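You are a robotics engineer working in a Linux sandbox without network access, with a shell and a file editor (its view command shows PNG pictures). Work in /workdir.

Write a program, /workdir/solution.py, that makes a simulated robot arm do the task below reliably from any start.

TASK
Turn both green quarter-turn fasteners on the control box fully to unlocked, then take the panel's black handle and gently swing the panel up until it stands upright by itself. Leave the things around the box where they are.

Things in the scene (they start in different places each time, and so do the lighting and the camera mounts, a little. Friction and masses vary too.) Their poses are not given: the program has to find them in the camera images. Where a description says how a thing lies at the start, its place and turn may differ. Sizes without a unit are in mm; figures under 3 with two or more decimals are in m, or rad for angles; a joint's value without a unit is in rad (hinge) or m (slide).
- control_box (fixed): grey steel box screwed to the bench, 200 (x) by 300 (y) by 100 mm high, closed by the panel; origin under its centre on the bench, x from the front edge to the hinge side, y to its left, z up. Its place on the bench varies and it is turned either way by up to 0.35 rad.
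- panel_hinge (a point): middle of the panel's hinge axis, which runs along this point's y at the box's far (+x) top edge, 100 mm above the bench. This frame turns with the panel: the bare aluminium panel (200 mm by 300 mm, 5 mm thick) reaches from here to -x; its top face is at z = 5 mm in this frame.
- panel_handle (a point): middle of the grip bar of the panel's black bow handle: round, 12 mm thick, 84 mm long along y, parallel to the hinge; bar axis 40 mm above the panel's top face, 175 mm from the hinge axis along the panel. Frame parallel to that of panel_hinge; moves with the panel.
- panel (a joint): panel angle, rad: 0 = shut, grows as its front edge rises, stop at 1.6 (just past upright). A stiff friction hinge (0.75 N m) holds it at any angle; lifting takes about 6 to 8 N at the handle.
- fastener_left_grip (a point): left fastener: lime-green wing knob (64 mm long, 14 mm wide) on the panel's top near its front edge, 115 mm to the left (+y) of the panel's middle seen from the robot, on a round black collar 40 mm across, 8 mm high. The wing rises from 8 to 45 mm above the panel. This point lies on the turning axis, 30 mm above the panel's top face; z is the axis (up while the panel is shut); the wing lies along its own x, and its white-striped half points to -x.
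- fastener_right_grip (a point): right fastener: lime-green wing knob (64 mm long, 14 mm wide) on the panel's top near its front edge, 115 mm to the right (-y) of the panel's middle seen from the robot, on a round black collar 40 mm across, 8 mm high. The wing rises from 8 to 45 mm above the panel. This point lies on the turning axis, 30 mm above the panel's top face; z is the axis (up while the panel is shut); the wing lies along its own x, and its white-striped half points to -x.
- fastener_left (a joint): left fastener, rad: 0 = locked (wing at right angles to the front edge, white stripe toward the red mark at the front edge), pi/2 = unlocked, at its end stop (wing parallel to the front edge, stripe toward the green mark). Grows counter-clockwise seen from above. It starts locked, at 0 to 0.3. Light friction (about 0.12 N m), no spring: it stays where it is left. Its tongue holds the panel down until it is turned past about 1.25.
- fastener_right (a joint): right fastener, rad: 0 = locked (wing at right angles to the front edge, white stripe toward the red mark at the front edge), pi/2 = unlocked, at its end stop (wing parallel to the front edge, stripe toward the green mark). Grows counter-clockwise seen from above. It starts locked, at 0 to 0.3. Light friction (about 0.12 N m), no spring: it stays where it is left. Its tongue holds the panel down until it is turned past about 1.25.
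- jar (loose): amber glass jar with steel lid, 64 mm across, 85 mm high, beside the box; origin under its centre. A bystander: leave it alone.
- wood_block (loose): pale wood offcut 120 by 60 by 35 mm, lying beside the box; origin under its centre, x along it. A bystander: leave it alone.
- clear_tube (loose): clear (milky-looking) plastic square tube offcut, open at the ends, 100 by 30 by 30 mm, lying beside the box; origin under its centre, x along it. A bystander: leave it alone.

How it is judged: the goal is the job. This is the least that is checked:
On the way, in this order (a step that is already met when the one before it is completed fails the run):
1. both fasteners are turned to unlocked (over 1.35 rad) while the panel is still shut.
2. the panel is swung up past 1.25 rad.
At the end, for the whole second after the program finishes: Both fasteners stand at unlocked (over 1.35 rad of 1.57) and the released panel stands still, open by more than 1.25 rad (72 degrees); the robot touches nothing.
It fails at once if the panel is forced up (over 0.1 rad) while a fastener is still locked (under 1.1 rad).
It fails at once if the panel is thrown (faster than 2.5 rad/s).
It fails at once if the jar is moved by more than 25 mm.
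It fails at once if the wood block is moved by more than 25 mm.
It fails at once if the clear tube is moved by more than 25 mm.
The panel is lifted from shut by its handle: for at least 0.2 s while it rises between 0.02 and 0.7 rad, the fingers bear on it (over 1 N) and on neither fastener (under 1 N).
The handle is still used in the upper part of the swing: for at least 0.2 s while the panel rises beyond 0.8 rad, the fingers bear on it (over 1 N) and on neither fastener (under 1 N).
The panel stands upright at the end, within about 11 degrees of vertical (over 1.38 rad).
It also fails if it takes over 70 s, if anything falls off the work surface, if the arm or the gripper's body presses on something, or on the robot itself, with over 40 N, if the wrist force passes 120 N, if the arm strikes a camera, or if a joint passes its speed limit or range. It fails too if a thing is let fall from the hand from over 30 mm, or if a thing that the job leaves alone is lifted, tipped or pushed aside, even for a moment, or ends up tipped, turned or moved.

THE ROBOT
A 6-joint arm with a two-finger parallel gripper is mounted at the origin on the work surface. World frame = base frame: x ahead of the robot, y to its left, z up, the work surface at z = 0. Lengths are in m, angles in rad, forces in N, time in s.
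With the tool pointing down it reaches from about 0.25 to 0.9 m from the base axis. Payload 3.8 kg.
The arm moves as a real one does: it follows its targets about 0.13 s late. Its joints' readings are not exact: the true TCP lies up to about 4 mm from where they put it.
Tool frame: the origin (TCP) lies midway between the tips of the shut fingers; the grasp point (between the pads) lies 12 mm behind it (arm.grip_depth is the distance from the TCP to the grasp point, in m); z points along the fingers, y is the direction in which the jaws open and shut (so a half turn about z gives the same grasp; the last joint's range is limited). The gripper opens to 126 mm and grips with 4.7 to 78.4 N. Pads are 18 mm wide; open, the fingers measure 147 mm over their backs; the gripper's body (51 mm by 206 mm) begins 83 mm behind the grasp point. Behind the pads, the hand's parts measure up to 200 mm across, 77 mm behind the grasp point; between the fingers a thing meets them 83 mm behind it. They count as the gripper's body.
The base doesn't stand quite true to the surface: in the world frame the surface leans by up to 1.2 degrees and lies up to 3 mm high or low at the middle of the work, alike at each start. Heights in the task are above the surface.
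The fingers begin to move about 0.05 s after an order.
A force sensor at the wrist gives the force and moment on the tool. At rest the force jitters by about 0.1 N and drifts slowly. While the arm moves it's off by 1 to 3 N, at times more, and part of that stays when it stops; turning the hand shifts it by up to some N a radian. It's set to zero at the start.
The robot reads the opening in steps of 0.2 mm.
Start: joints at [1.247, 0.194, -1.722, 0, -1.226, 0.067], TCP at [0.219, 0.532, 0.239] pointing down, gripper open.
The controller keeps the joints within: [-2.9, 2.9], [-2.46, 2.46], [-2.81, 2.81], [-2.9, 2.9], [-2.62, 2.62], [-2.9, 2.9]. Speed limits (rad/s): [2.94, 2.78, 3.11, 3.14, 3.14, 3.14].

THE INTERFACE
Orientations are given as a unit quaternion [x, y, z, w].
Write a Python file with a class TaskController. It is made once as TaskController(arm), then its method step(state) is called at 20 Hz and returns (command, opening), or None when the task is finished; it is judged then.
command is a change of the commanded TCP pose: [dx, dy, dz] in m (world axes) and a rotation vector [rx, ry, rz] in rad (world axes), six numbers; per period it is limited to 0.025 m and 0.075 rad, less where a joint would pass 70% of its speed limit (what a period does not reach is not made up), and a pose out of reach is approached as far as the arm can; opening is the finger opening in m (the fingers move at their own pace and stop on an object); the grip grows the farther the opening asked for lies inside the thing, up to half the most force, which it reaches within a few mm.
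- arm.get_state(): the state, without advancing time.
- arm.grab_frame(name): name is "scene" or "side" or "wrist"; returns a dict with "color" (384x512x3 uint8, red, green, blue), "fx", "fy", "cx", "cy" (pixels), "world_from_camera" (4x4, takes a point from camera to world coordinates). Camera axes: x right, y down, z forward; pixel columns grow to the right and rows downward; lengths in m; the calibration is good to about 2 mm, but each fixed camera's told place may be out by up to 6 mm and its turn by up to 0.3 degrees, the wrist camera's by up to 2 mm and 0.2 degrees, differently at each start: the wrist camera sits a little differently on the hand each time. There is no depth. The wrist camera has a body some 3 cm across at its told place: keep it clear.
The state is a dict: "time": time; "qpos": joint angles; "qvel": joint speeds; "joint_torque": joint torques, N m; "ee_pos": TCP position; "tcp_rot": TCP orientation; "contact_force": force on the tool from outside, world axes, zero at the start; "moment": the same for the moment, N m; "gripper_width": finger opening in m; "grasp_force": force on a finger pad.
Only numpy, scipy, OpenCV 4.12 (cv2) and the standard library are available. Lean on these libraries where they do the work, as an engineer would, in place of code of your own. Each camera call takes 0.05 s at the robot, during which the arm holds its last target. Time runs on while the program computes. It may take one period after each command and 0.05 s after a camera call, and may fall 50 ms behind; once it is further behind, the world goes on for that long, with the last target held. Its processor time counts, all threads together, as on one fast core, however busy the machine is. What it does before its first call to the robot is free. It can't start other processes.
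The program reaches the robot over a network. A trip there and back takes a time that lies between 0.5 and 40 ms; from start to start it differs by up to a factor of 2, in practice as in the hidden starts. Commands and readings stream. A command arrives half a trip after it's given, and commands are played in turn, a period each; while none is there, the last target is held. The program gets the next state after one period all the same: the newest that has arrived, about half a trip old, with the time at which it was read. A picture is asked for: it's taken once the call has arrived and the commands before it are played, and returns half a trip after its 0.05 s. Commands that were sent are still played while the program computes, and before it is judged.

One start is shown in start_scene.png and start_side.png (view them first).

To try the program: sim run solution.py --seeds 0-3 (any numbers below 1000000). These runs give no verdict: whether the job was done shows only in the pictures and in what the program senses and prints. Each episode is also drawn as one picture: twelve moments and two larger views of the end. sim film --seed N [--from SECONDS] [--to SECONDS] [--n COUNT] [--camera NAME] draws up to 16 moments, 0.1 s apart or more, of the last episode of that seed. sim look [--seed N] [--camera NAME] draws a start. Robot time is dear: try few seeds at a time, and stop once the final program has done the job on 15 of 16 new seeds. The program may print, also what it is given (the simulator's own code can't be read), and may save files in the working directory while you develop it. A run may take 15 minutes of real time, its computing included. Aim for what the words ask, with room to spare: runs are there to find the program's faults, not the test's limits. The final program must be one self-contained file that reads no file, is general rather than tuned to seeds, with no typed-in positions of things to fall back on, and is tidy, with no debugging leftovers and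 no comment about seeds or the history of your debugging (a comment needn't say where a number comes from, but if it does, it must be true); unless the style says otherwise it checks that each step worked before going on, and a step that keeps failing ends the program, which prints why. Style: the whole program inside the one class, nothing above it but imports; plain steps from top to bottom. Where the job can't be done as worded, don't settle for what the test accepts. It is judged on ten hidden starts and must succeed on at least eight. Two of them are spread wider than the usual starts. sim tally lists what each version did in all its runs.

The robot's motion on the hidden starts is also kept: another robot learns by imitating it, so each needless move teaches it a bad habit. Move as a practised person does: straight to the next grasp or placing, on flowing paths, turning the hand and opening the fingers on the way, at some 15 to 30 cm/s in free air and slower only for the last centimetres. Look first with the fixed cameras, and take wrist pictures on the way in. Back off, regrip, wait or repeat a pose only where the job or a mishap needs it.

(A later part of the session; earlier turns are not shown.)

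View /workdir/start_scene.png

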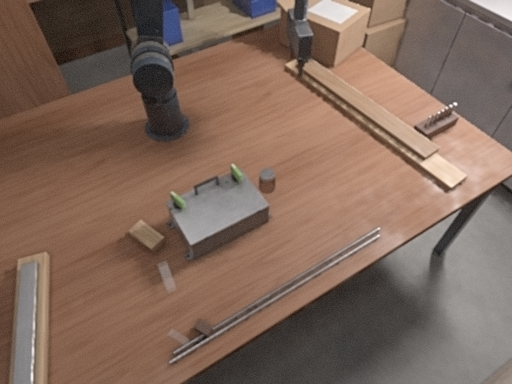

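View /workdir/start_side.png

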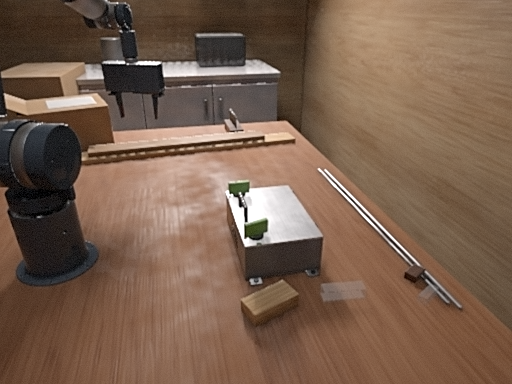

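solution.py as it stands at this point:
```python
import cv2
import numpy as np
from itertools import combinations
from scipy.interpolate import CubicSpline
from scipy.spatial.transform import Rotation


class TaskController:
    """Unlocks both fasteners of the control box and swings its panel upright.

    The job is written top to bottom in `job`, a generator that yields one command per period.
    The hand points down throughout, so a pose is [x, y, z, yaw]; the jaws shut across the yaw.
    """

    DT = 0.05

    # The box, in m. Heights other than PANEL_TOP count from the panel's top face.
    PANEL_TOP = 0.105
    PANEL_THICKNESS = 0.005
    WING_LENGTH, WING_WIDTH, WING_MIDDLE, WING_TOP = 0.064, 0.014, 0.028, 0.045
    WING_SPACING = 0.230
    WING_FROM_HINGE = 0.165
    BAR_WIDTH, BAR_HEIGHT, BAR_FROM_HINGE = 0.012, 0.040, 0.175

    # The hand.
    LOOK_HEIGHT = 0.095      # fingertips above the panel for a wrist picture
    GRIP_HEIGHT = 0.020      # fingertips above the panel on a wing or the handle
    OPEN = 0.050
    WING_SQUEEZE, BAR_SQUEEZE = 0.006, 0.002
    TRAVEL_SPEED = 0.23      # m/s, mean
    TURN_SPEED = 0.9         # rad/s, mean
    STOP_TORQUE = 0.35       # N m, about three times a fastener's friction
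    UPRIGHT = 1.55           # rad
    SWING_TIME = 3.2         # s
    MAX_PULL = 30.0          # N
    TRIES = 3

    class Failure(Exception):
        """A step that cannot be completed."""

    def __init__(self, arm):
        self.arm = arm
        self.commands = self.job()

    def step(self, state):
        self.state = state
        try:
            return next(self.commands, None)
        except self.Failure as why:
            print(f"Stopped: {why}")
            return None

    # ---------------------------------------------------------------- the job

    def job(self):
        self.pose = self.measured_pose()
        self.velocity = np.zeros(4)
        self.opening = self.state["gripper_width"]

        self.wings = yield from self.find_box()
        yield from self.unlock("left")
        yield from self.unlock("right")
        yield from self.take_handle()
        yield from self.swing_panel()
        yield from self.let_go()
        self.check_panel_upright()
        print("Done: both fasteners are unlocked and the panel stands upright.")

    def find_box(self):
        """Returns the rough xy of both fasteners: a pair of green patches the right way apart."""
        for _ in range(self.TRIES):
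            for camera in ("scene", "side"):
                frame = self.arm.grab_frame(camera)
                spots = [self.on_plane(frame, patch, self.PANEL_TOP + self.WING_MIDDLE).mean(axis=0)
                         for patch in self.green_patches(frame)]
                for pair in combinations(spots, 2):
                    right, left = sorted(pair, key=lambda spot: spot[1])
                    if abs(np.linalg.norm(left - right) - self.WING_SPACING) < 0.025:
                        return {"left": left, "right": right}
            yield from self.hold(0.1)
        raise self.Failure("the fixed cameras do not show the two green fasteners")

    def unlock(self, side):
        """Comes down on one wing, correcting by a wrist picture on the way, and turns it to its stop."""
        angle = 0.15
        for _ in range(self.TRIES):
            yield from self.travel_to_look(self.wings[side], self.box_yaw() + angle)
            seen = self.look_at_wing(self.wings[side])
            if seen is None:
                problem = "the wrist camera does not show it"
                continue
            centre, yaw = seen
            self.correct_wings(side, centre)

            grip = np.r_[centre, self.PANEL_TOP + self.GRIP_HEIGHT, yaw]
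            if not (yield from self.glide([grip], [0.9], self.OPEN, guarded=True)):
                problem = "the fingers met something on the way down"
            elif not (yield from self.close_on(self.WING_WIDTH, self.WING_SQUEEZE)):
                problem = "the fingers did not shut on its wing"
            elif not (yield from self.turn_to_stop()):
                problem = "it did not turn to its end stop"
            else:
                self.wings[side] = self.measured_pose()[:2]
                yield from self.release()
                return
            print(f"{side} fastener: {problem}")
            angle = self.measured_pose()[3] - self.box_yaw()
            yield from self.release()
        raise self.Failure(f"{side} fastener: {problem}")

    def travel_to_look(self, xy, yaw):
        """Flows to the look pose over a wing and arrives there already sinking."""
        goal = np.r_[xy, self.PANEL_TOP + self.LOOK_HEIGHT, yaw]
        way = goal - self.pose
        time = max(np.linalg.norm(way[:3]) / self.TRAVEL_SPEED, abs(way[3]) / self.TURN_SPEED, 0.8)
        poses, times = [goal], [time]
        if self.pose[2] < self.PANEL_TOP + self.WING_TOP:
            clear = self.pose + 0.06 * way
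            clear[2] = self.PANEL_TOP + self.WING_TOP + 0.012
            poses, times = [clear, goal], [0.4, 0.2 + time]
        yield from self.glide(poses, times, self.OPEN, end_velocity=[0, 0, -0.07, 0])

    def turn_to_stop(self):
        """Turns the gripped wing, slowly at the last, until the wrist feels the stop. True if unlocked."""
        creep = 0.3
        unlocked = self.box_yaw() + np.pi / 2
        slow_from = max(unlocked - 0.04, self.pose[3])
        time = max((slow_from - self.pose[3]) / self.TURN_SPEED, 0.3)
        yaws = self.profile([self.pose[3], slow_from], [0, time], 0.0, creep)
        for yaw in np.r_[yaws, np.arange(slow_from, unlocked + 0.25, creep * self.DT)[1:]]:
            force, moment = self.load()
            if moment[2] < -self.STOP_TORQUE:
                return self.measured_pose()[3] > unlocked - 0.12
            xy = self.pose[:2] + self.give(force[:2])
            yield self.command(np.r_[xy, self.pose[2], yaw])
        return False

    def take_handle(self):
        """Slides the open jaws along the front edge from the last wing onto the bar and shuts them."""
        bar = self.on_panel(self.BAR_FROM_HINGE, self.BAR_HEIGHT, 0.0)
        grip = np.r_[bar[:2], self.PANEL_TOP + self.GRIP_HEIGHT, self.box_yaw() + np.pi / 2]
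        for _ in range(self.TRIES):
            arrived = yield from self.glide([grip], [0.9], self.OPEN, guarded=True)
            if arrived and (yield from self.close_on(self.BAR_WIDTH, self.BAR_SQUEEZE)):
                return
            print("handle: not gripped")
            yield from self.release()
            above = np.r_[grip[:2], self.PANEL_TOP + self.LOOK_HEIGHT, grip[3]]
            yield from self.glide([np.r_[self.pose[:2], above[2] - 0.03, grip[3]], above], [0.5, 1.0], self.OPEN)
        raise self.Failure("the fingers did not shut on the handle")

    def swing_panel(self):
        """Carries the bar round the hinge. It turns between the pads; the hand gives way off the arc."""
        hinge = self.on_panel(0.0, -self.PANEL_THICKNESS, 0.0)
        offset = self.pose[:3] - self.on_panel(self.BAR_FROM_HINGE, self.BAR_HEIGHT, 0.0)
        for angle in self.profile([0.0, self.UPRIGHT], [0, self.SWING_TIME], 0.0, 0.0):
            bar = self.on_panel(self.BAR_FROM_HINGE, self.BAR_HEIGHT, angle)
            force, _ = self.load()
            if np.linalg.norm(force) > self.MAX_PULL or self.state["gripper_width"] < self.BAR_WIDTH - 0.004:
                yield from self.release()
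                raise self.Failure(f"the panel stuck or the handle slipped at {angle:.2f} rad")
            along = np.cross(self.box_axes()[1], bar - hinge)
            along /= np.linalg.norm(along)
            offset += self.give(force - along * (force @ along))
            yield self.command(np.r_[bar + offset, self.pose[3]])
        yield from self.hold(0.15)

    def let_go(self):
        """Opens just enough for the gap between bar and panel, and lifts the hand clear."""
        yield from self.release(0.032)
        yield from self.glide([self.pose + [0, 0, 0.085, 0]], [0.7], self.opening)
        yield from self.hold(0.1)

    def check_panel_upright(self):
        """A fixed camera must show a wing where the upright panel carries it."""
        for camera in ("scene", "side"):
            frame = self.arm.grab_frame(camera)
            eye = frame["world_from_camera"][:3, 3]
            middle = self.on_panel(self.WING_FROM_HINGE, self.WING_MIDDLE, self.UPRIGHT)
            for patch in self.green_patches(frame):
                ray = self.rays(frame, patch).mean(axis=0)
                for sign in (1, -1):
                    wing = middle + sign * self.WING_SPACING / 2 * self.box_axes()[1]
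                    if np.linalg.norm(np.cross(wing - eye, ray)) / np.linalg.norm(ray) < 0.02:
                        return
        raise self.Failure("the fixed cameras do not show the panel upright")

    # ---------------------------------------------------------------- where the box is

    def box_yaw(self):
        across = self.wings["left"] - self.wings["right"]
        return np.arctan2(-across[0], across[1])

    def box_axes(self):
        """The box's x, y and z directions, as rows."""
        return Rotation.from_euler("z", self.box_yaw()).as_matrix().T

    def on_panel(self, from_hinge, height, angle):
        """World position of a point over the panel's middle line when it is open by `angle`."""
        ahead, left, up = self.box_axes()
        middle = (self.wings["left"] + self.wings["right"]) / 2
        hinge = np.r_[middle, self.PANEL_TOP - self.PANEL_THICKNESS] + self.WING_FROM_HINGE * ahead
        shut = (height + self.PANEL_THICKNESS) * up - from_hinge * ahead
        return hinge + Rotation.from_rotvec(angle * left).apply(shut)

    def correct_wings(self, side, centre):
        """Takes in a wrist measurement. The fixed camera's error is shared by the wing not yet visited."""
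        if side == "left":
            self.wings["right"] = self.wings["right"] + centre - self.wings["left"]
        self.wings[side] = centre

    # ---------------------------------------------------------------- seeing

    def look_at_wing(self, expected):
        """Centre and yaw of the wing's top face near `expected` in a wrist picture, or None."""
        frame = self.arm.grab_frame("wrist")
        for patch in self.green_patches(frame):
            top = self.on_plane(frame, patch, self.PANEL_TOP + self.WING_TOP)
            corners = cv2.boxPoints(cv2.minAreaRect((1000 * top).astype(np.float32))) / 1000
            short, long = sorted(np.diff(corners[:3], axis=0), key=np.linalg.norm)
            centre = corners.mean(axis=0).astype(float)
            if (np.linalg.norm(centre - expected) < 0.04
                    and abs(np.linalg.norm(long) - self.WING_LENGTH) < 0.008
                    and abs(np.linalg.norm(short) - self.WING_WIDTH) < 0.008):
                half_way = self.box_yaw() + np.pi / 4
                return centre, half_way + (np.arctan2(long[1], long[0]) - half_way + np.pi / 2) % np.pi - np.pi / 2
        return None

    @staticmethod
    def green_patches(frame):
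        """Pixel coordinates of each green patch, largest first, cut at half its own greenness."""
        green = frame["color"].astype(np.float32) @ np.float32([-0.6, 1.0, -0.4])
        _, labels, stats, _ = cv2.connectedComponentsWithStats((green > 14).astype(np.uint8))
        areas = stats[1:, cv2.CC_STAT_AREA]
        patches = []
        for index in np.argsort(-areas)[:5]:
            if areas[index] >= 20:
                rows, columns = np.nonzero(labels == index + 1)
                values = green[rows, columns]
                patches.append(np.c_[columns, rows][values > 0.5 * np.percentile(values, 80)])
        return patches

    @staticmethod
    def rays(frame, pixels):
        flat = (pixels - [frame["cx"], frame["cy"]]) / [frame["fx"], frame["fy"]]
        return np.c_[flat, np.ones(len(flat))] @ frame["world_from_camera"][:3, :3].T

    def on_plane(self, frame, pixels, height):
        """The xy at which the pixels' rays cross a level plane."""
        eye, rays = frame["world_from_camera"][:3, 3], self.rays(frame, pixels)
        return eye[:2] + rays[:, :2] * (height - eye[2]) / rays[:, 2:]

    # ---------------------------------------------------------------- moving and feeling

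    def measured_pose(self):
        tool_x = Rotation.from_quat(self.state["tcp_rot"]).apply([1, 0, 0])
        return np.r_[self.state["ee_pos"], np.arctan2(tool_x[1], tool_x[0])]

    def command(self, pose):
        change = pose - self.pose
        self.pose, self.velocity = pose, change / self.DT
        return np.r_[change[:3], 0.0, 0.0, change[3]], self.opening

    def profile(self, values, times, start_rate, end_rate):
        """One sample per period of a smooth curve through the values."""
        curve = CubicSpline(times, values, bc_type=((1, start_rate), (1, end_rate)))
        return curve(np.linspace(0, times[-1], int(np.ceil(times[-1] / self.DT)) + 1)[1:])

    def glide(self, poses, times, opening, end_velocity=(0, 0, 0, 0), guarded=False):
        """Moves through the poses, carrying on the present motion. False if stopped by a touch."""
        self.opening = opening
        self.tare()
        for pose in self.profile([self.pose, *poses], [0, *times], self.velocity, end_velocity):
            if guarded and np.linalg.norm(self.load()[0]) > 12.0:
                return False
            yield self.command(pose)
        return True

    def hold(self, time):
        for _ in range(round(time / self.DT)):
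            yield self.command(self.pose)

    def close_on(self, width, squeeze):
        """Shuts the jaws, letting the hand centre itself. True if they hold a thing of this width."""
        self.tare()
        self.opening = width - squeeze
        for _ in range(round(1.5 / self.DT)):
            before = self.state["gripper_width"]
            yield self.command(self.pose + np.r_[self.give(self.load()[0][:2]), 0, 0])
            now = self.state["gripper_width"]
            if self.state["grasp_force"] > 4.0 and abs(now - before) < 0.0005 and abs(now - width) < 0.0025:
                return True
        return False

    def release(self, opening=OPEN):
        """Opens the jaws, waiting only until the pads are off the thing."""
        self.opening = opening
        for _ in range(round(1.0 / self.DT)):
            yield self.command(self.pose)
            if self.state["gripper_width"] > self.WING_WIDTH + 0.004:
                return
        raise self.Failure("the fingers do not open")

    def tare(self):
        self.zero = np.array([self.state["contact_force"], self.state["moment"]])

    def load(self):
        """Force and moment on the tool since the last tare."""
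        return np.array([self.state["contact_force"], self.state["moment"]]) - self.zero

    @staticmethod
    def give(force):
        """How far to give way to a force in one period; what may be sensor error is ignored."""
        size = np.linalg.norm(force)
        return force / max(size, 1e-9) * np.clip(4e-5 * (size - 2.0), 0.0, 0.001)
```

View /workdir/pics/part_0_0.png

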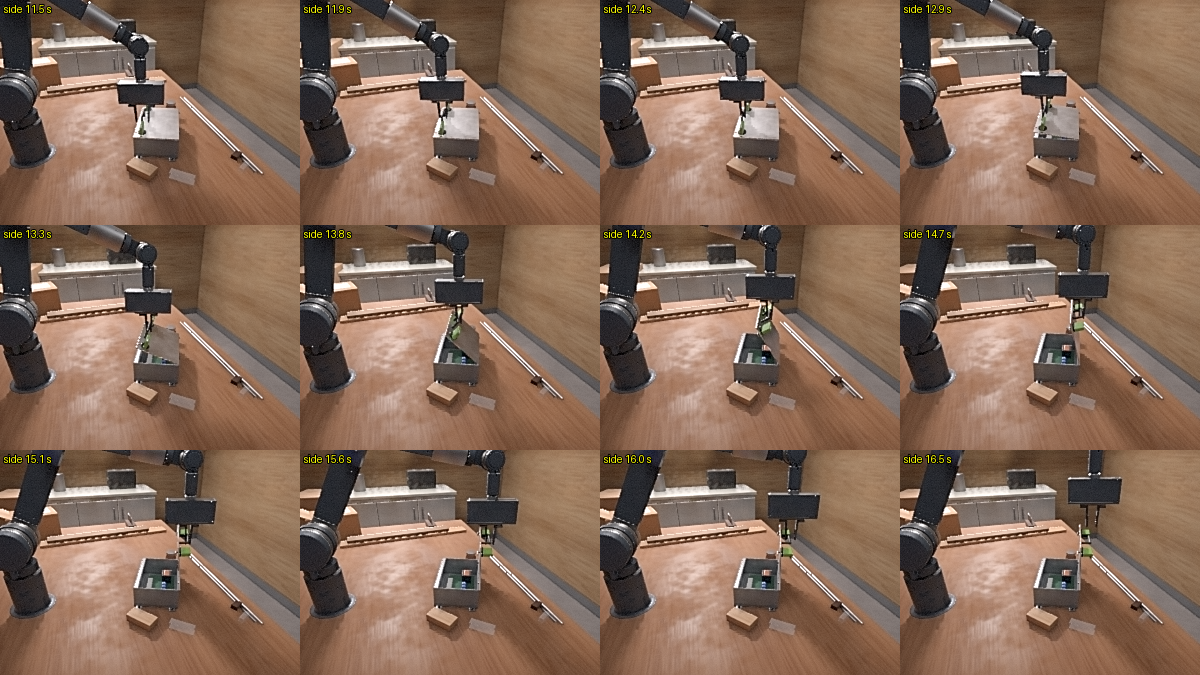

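```bash
cd /workdir; python3 - <<'E'
s=open('solution.py').read()
s=s.replace("""            if moment[2] < -self.STOP_TORQUE:
                return self.measured_pose()[3] > unlocked - 0.12
""","""            if -moment[2] > self.STOP_TORQUE and self.measured_pose()[3] > unlocked - 0.12:
                return True
            if -moment[2] > self.JAM_TORQUE:
                return False
""")
s=s.replace("""    UPRIGHT =""","""    JAM_TORQUE = 0.8         # N m
    UPRIGHT =""")
s=s.replace("TRAVEL_SPEED = 0.23","TRAVEL_SPEED = 0.21").replace("abs(now - width) < 0.0025","abs(now - width) < 0.003")
open('solution.py','w').write(s)
E
for s in $(seq 13 60); do f=$(sim look --seed $s --camera scene | awk '{print $2}'); mv $f looks/scene_$s.png; done
cat > surv.py <<'E'
import cv2,numpy as np,pickle,glob
from solution import TaskController as C
c=C(None); f=pickle.load(open(glob.glob('data/p_*')[0],'rb'))['scene']
for s in range(1,61):
    f['color']=cv2.imread(f'looks/scene_{s}.png')[...,::-1]
    P=c.green_patches(f); S=sorted([c.on_plane(f,p,.133).mean(0) for p in P[:2]],key=lambda p:p[1]); d=S[1]-S[0]
    print(s,[len(p) for p in P],np.round((S[0]+S[1])/2,2),'%.3f yaw %.2f'%(np.linalg.norm(d),np.arctan2(-d[0],d[1])))
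E
python3 surv.py
```

```text
1 [106, 103] [0.49 0.1 ] 0.238 yaw 0.00
2 [113, 97] [ 0.44 -0.07] 0.234 yaw 0.05
3 [87, 86] [0.47 0.01] 0.232 yaw -0.20
4 [88, 64] [0.55 0.13] 0.226 yaw -0.28
5 [115, 104] [0.52 0.03] 0.231 yaw 0.06
6 [67, 39] [ 0.54 -0.11] 0.230 yaw -0.50
7 [90, 53] [0.46 0.23] 0.247 yaw 0.16
8 [110, 100] [0.47 0.11] 0.232 yaw 0.23
9 [107, 100] [ 0.52 -0.02] 0.229 yaw 0.09
10 [59, 58] [0.43 0.03] 0.234 yaw -0.30
11 [92, 80] [ 0.46 -0.04] 0.232 yaw -0.28
12 [112, 100] [0.51 0.21] 0.228 yaw -0.19
13 [132, 126] [0.45 0.14] 0.240 yaw 0.40
14 [91, 72] [0.5  0.01] 0.235 yaw 0.47
15 [91, 79] [0.47 0.18] 0.235 yaw -0.12
16 [85, 82] [ 0.48 -0.12] 0.235 yaw -0.36
17 [97, 93] [ 0.43 -0.1 ] 0.236 yaw -0.03
18 [99, 84] [0.47 0.09] 0.228 yaw -0.17
19 [87, 76] [0.48 0.19] 0.229 yaw -0.15
20 [114, 90] [ 0.46 -0.03] 0.236 yaw 0.16
21 [72, 56] [0.47 0.06] 0.235 yaw -0.22
22 [66, 28] [ 0.44 -0.13] 0.233 yaw -0.37
23 [87, 63] [0.53 0.11] 0.229 yaw -0.13
24 [98, 90] [ 0.5  -0.07] 0.233 yaw 0.15
25 [91, 91] [ 0.44 -0.21] 0.232 yaw -0.16
26 [110, 108] [ 0.55 -0.15] 0.233 yaw 0.12
27 [86, 67] [0.55 0.06] 0.231 yaw -0.38
28 [70, 58] [0.54 0.03] 0.234 yaw -0.33
29 [75, 63] [0.51 0.02] 0.230 yaw -0.31
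30 [89, 88] [ 0.45 -0.08] 0.232 yaw -0.17
31 [79, 71] [ 0.47 -0.22] 0.234 yaw -0.24
32 [71, 55] [0.51 0.12] 0.228 yaw -0.34
33 [79, 62] [ 0.46 -0.09] 0.234 yaw 0.02
34 [72, 70] [0.49 0.04] 0.234 yaw 0.21
35 [86, 80] [ 0.53 -0.11] 0.232 yaw 0.15
36 [81, 75] [ 0.49 -0.03] 0.231 yaw -0.22
37 [56, 42] [0.51 0.05] 0.230 yaw 0.10
38 [111, 104] [ 0.51 -0.05] 0.233 yaw 0.28
39 [91, 69] [0.44 0.05] 0.237 yaw 0.30
40 [64, 59] [0.54 0.06] 0.230 yaw -0.46
41 [107, 63] [0.44 0.07] 0.251 yaw 0.53
42 [89, 92] [ 0.51 -0.1 ] 0.234 yaw -0.31
43 [95, 80] [ 0.48 -0.05] 0.234 yaw 0.51
44 [101, 93] [ 0.48 -0.14] 0.230 yaw 0.02
45 [69, 60] [ 0.47 -0.06] 0.230 yaw -0.24
46 [83, 78] [ 0.46 -0.03] 0.231 yaw -0.13
47 [68, 60] [ 0.57 -0.04] 0.232 yaw -0.39
48 [90, 81] [ 0.48 -0.01] 0.230 yaw 0.23
49 [110, 109] [0.48 0.11] 0.237 yaw 0.26
50 [111, 109] [0.47 0.01] 0.232 yaw 0.51
51 [61, 60] [ 0.41 -0.14] 0.234 yaw -0.37
52 [76, 66] [0.49 0.11] 0.232 yaw -0.21
53 [86, 77] [ 0.46 -0.01] 0.229 yaw -0.20
54 [101, 97] [0.51 0.1 ] 0.233 yaw -0.10
55 [62, 56] [0.52 0.11] 0.232 yaw -0.50
56 [98, 90] [ 0.5  -0.15] 0.227 yaw 0.09
57 [115, 114] [0.44 0.03] 0.239 yaw 0.44
58 [101, 90] [ 0.47 -0.03] 0.233 yaw -0.22
59 [78, 72] [0.53 0.1 ] 0.239 yaw -0.41
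60 [72, 70] [ 0.43 -0.14] 0.237 yaw -0.07
```

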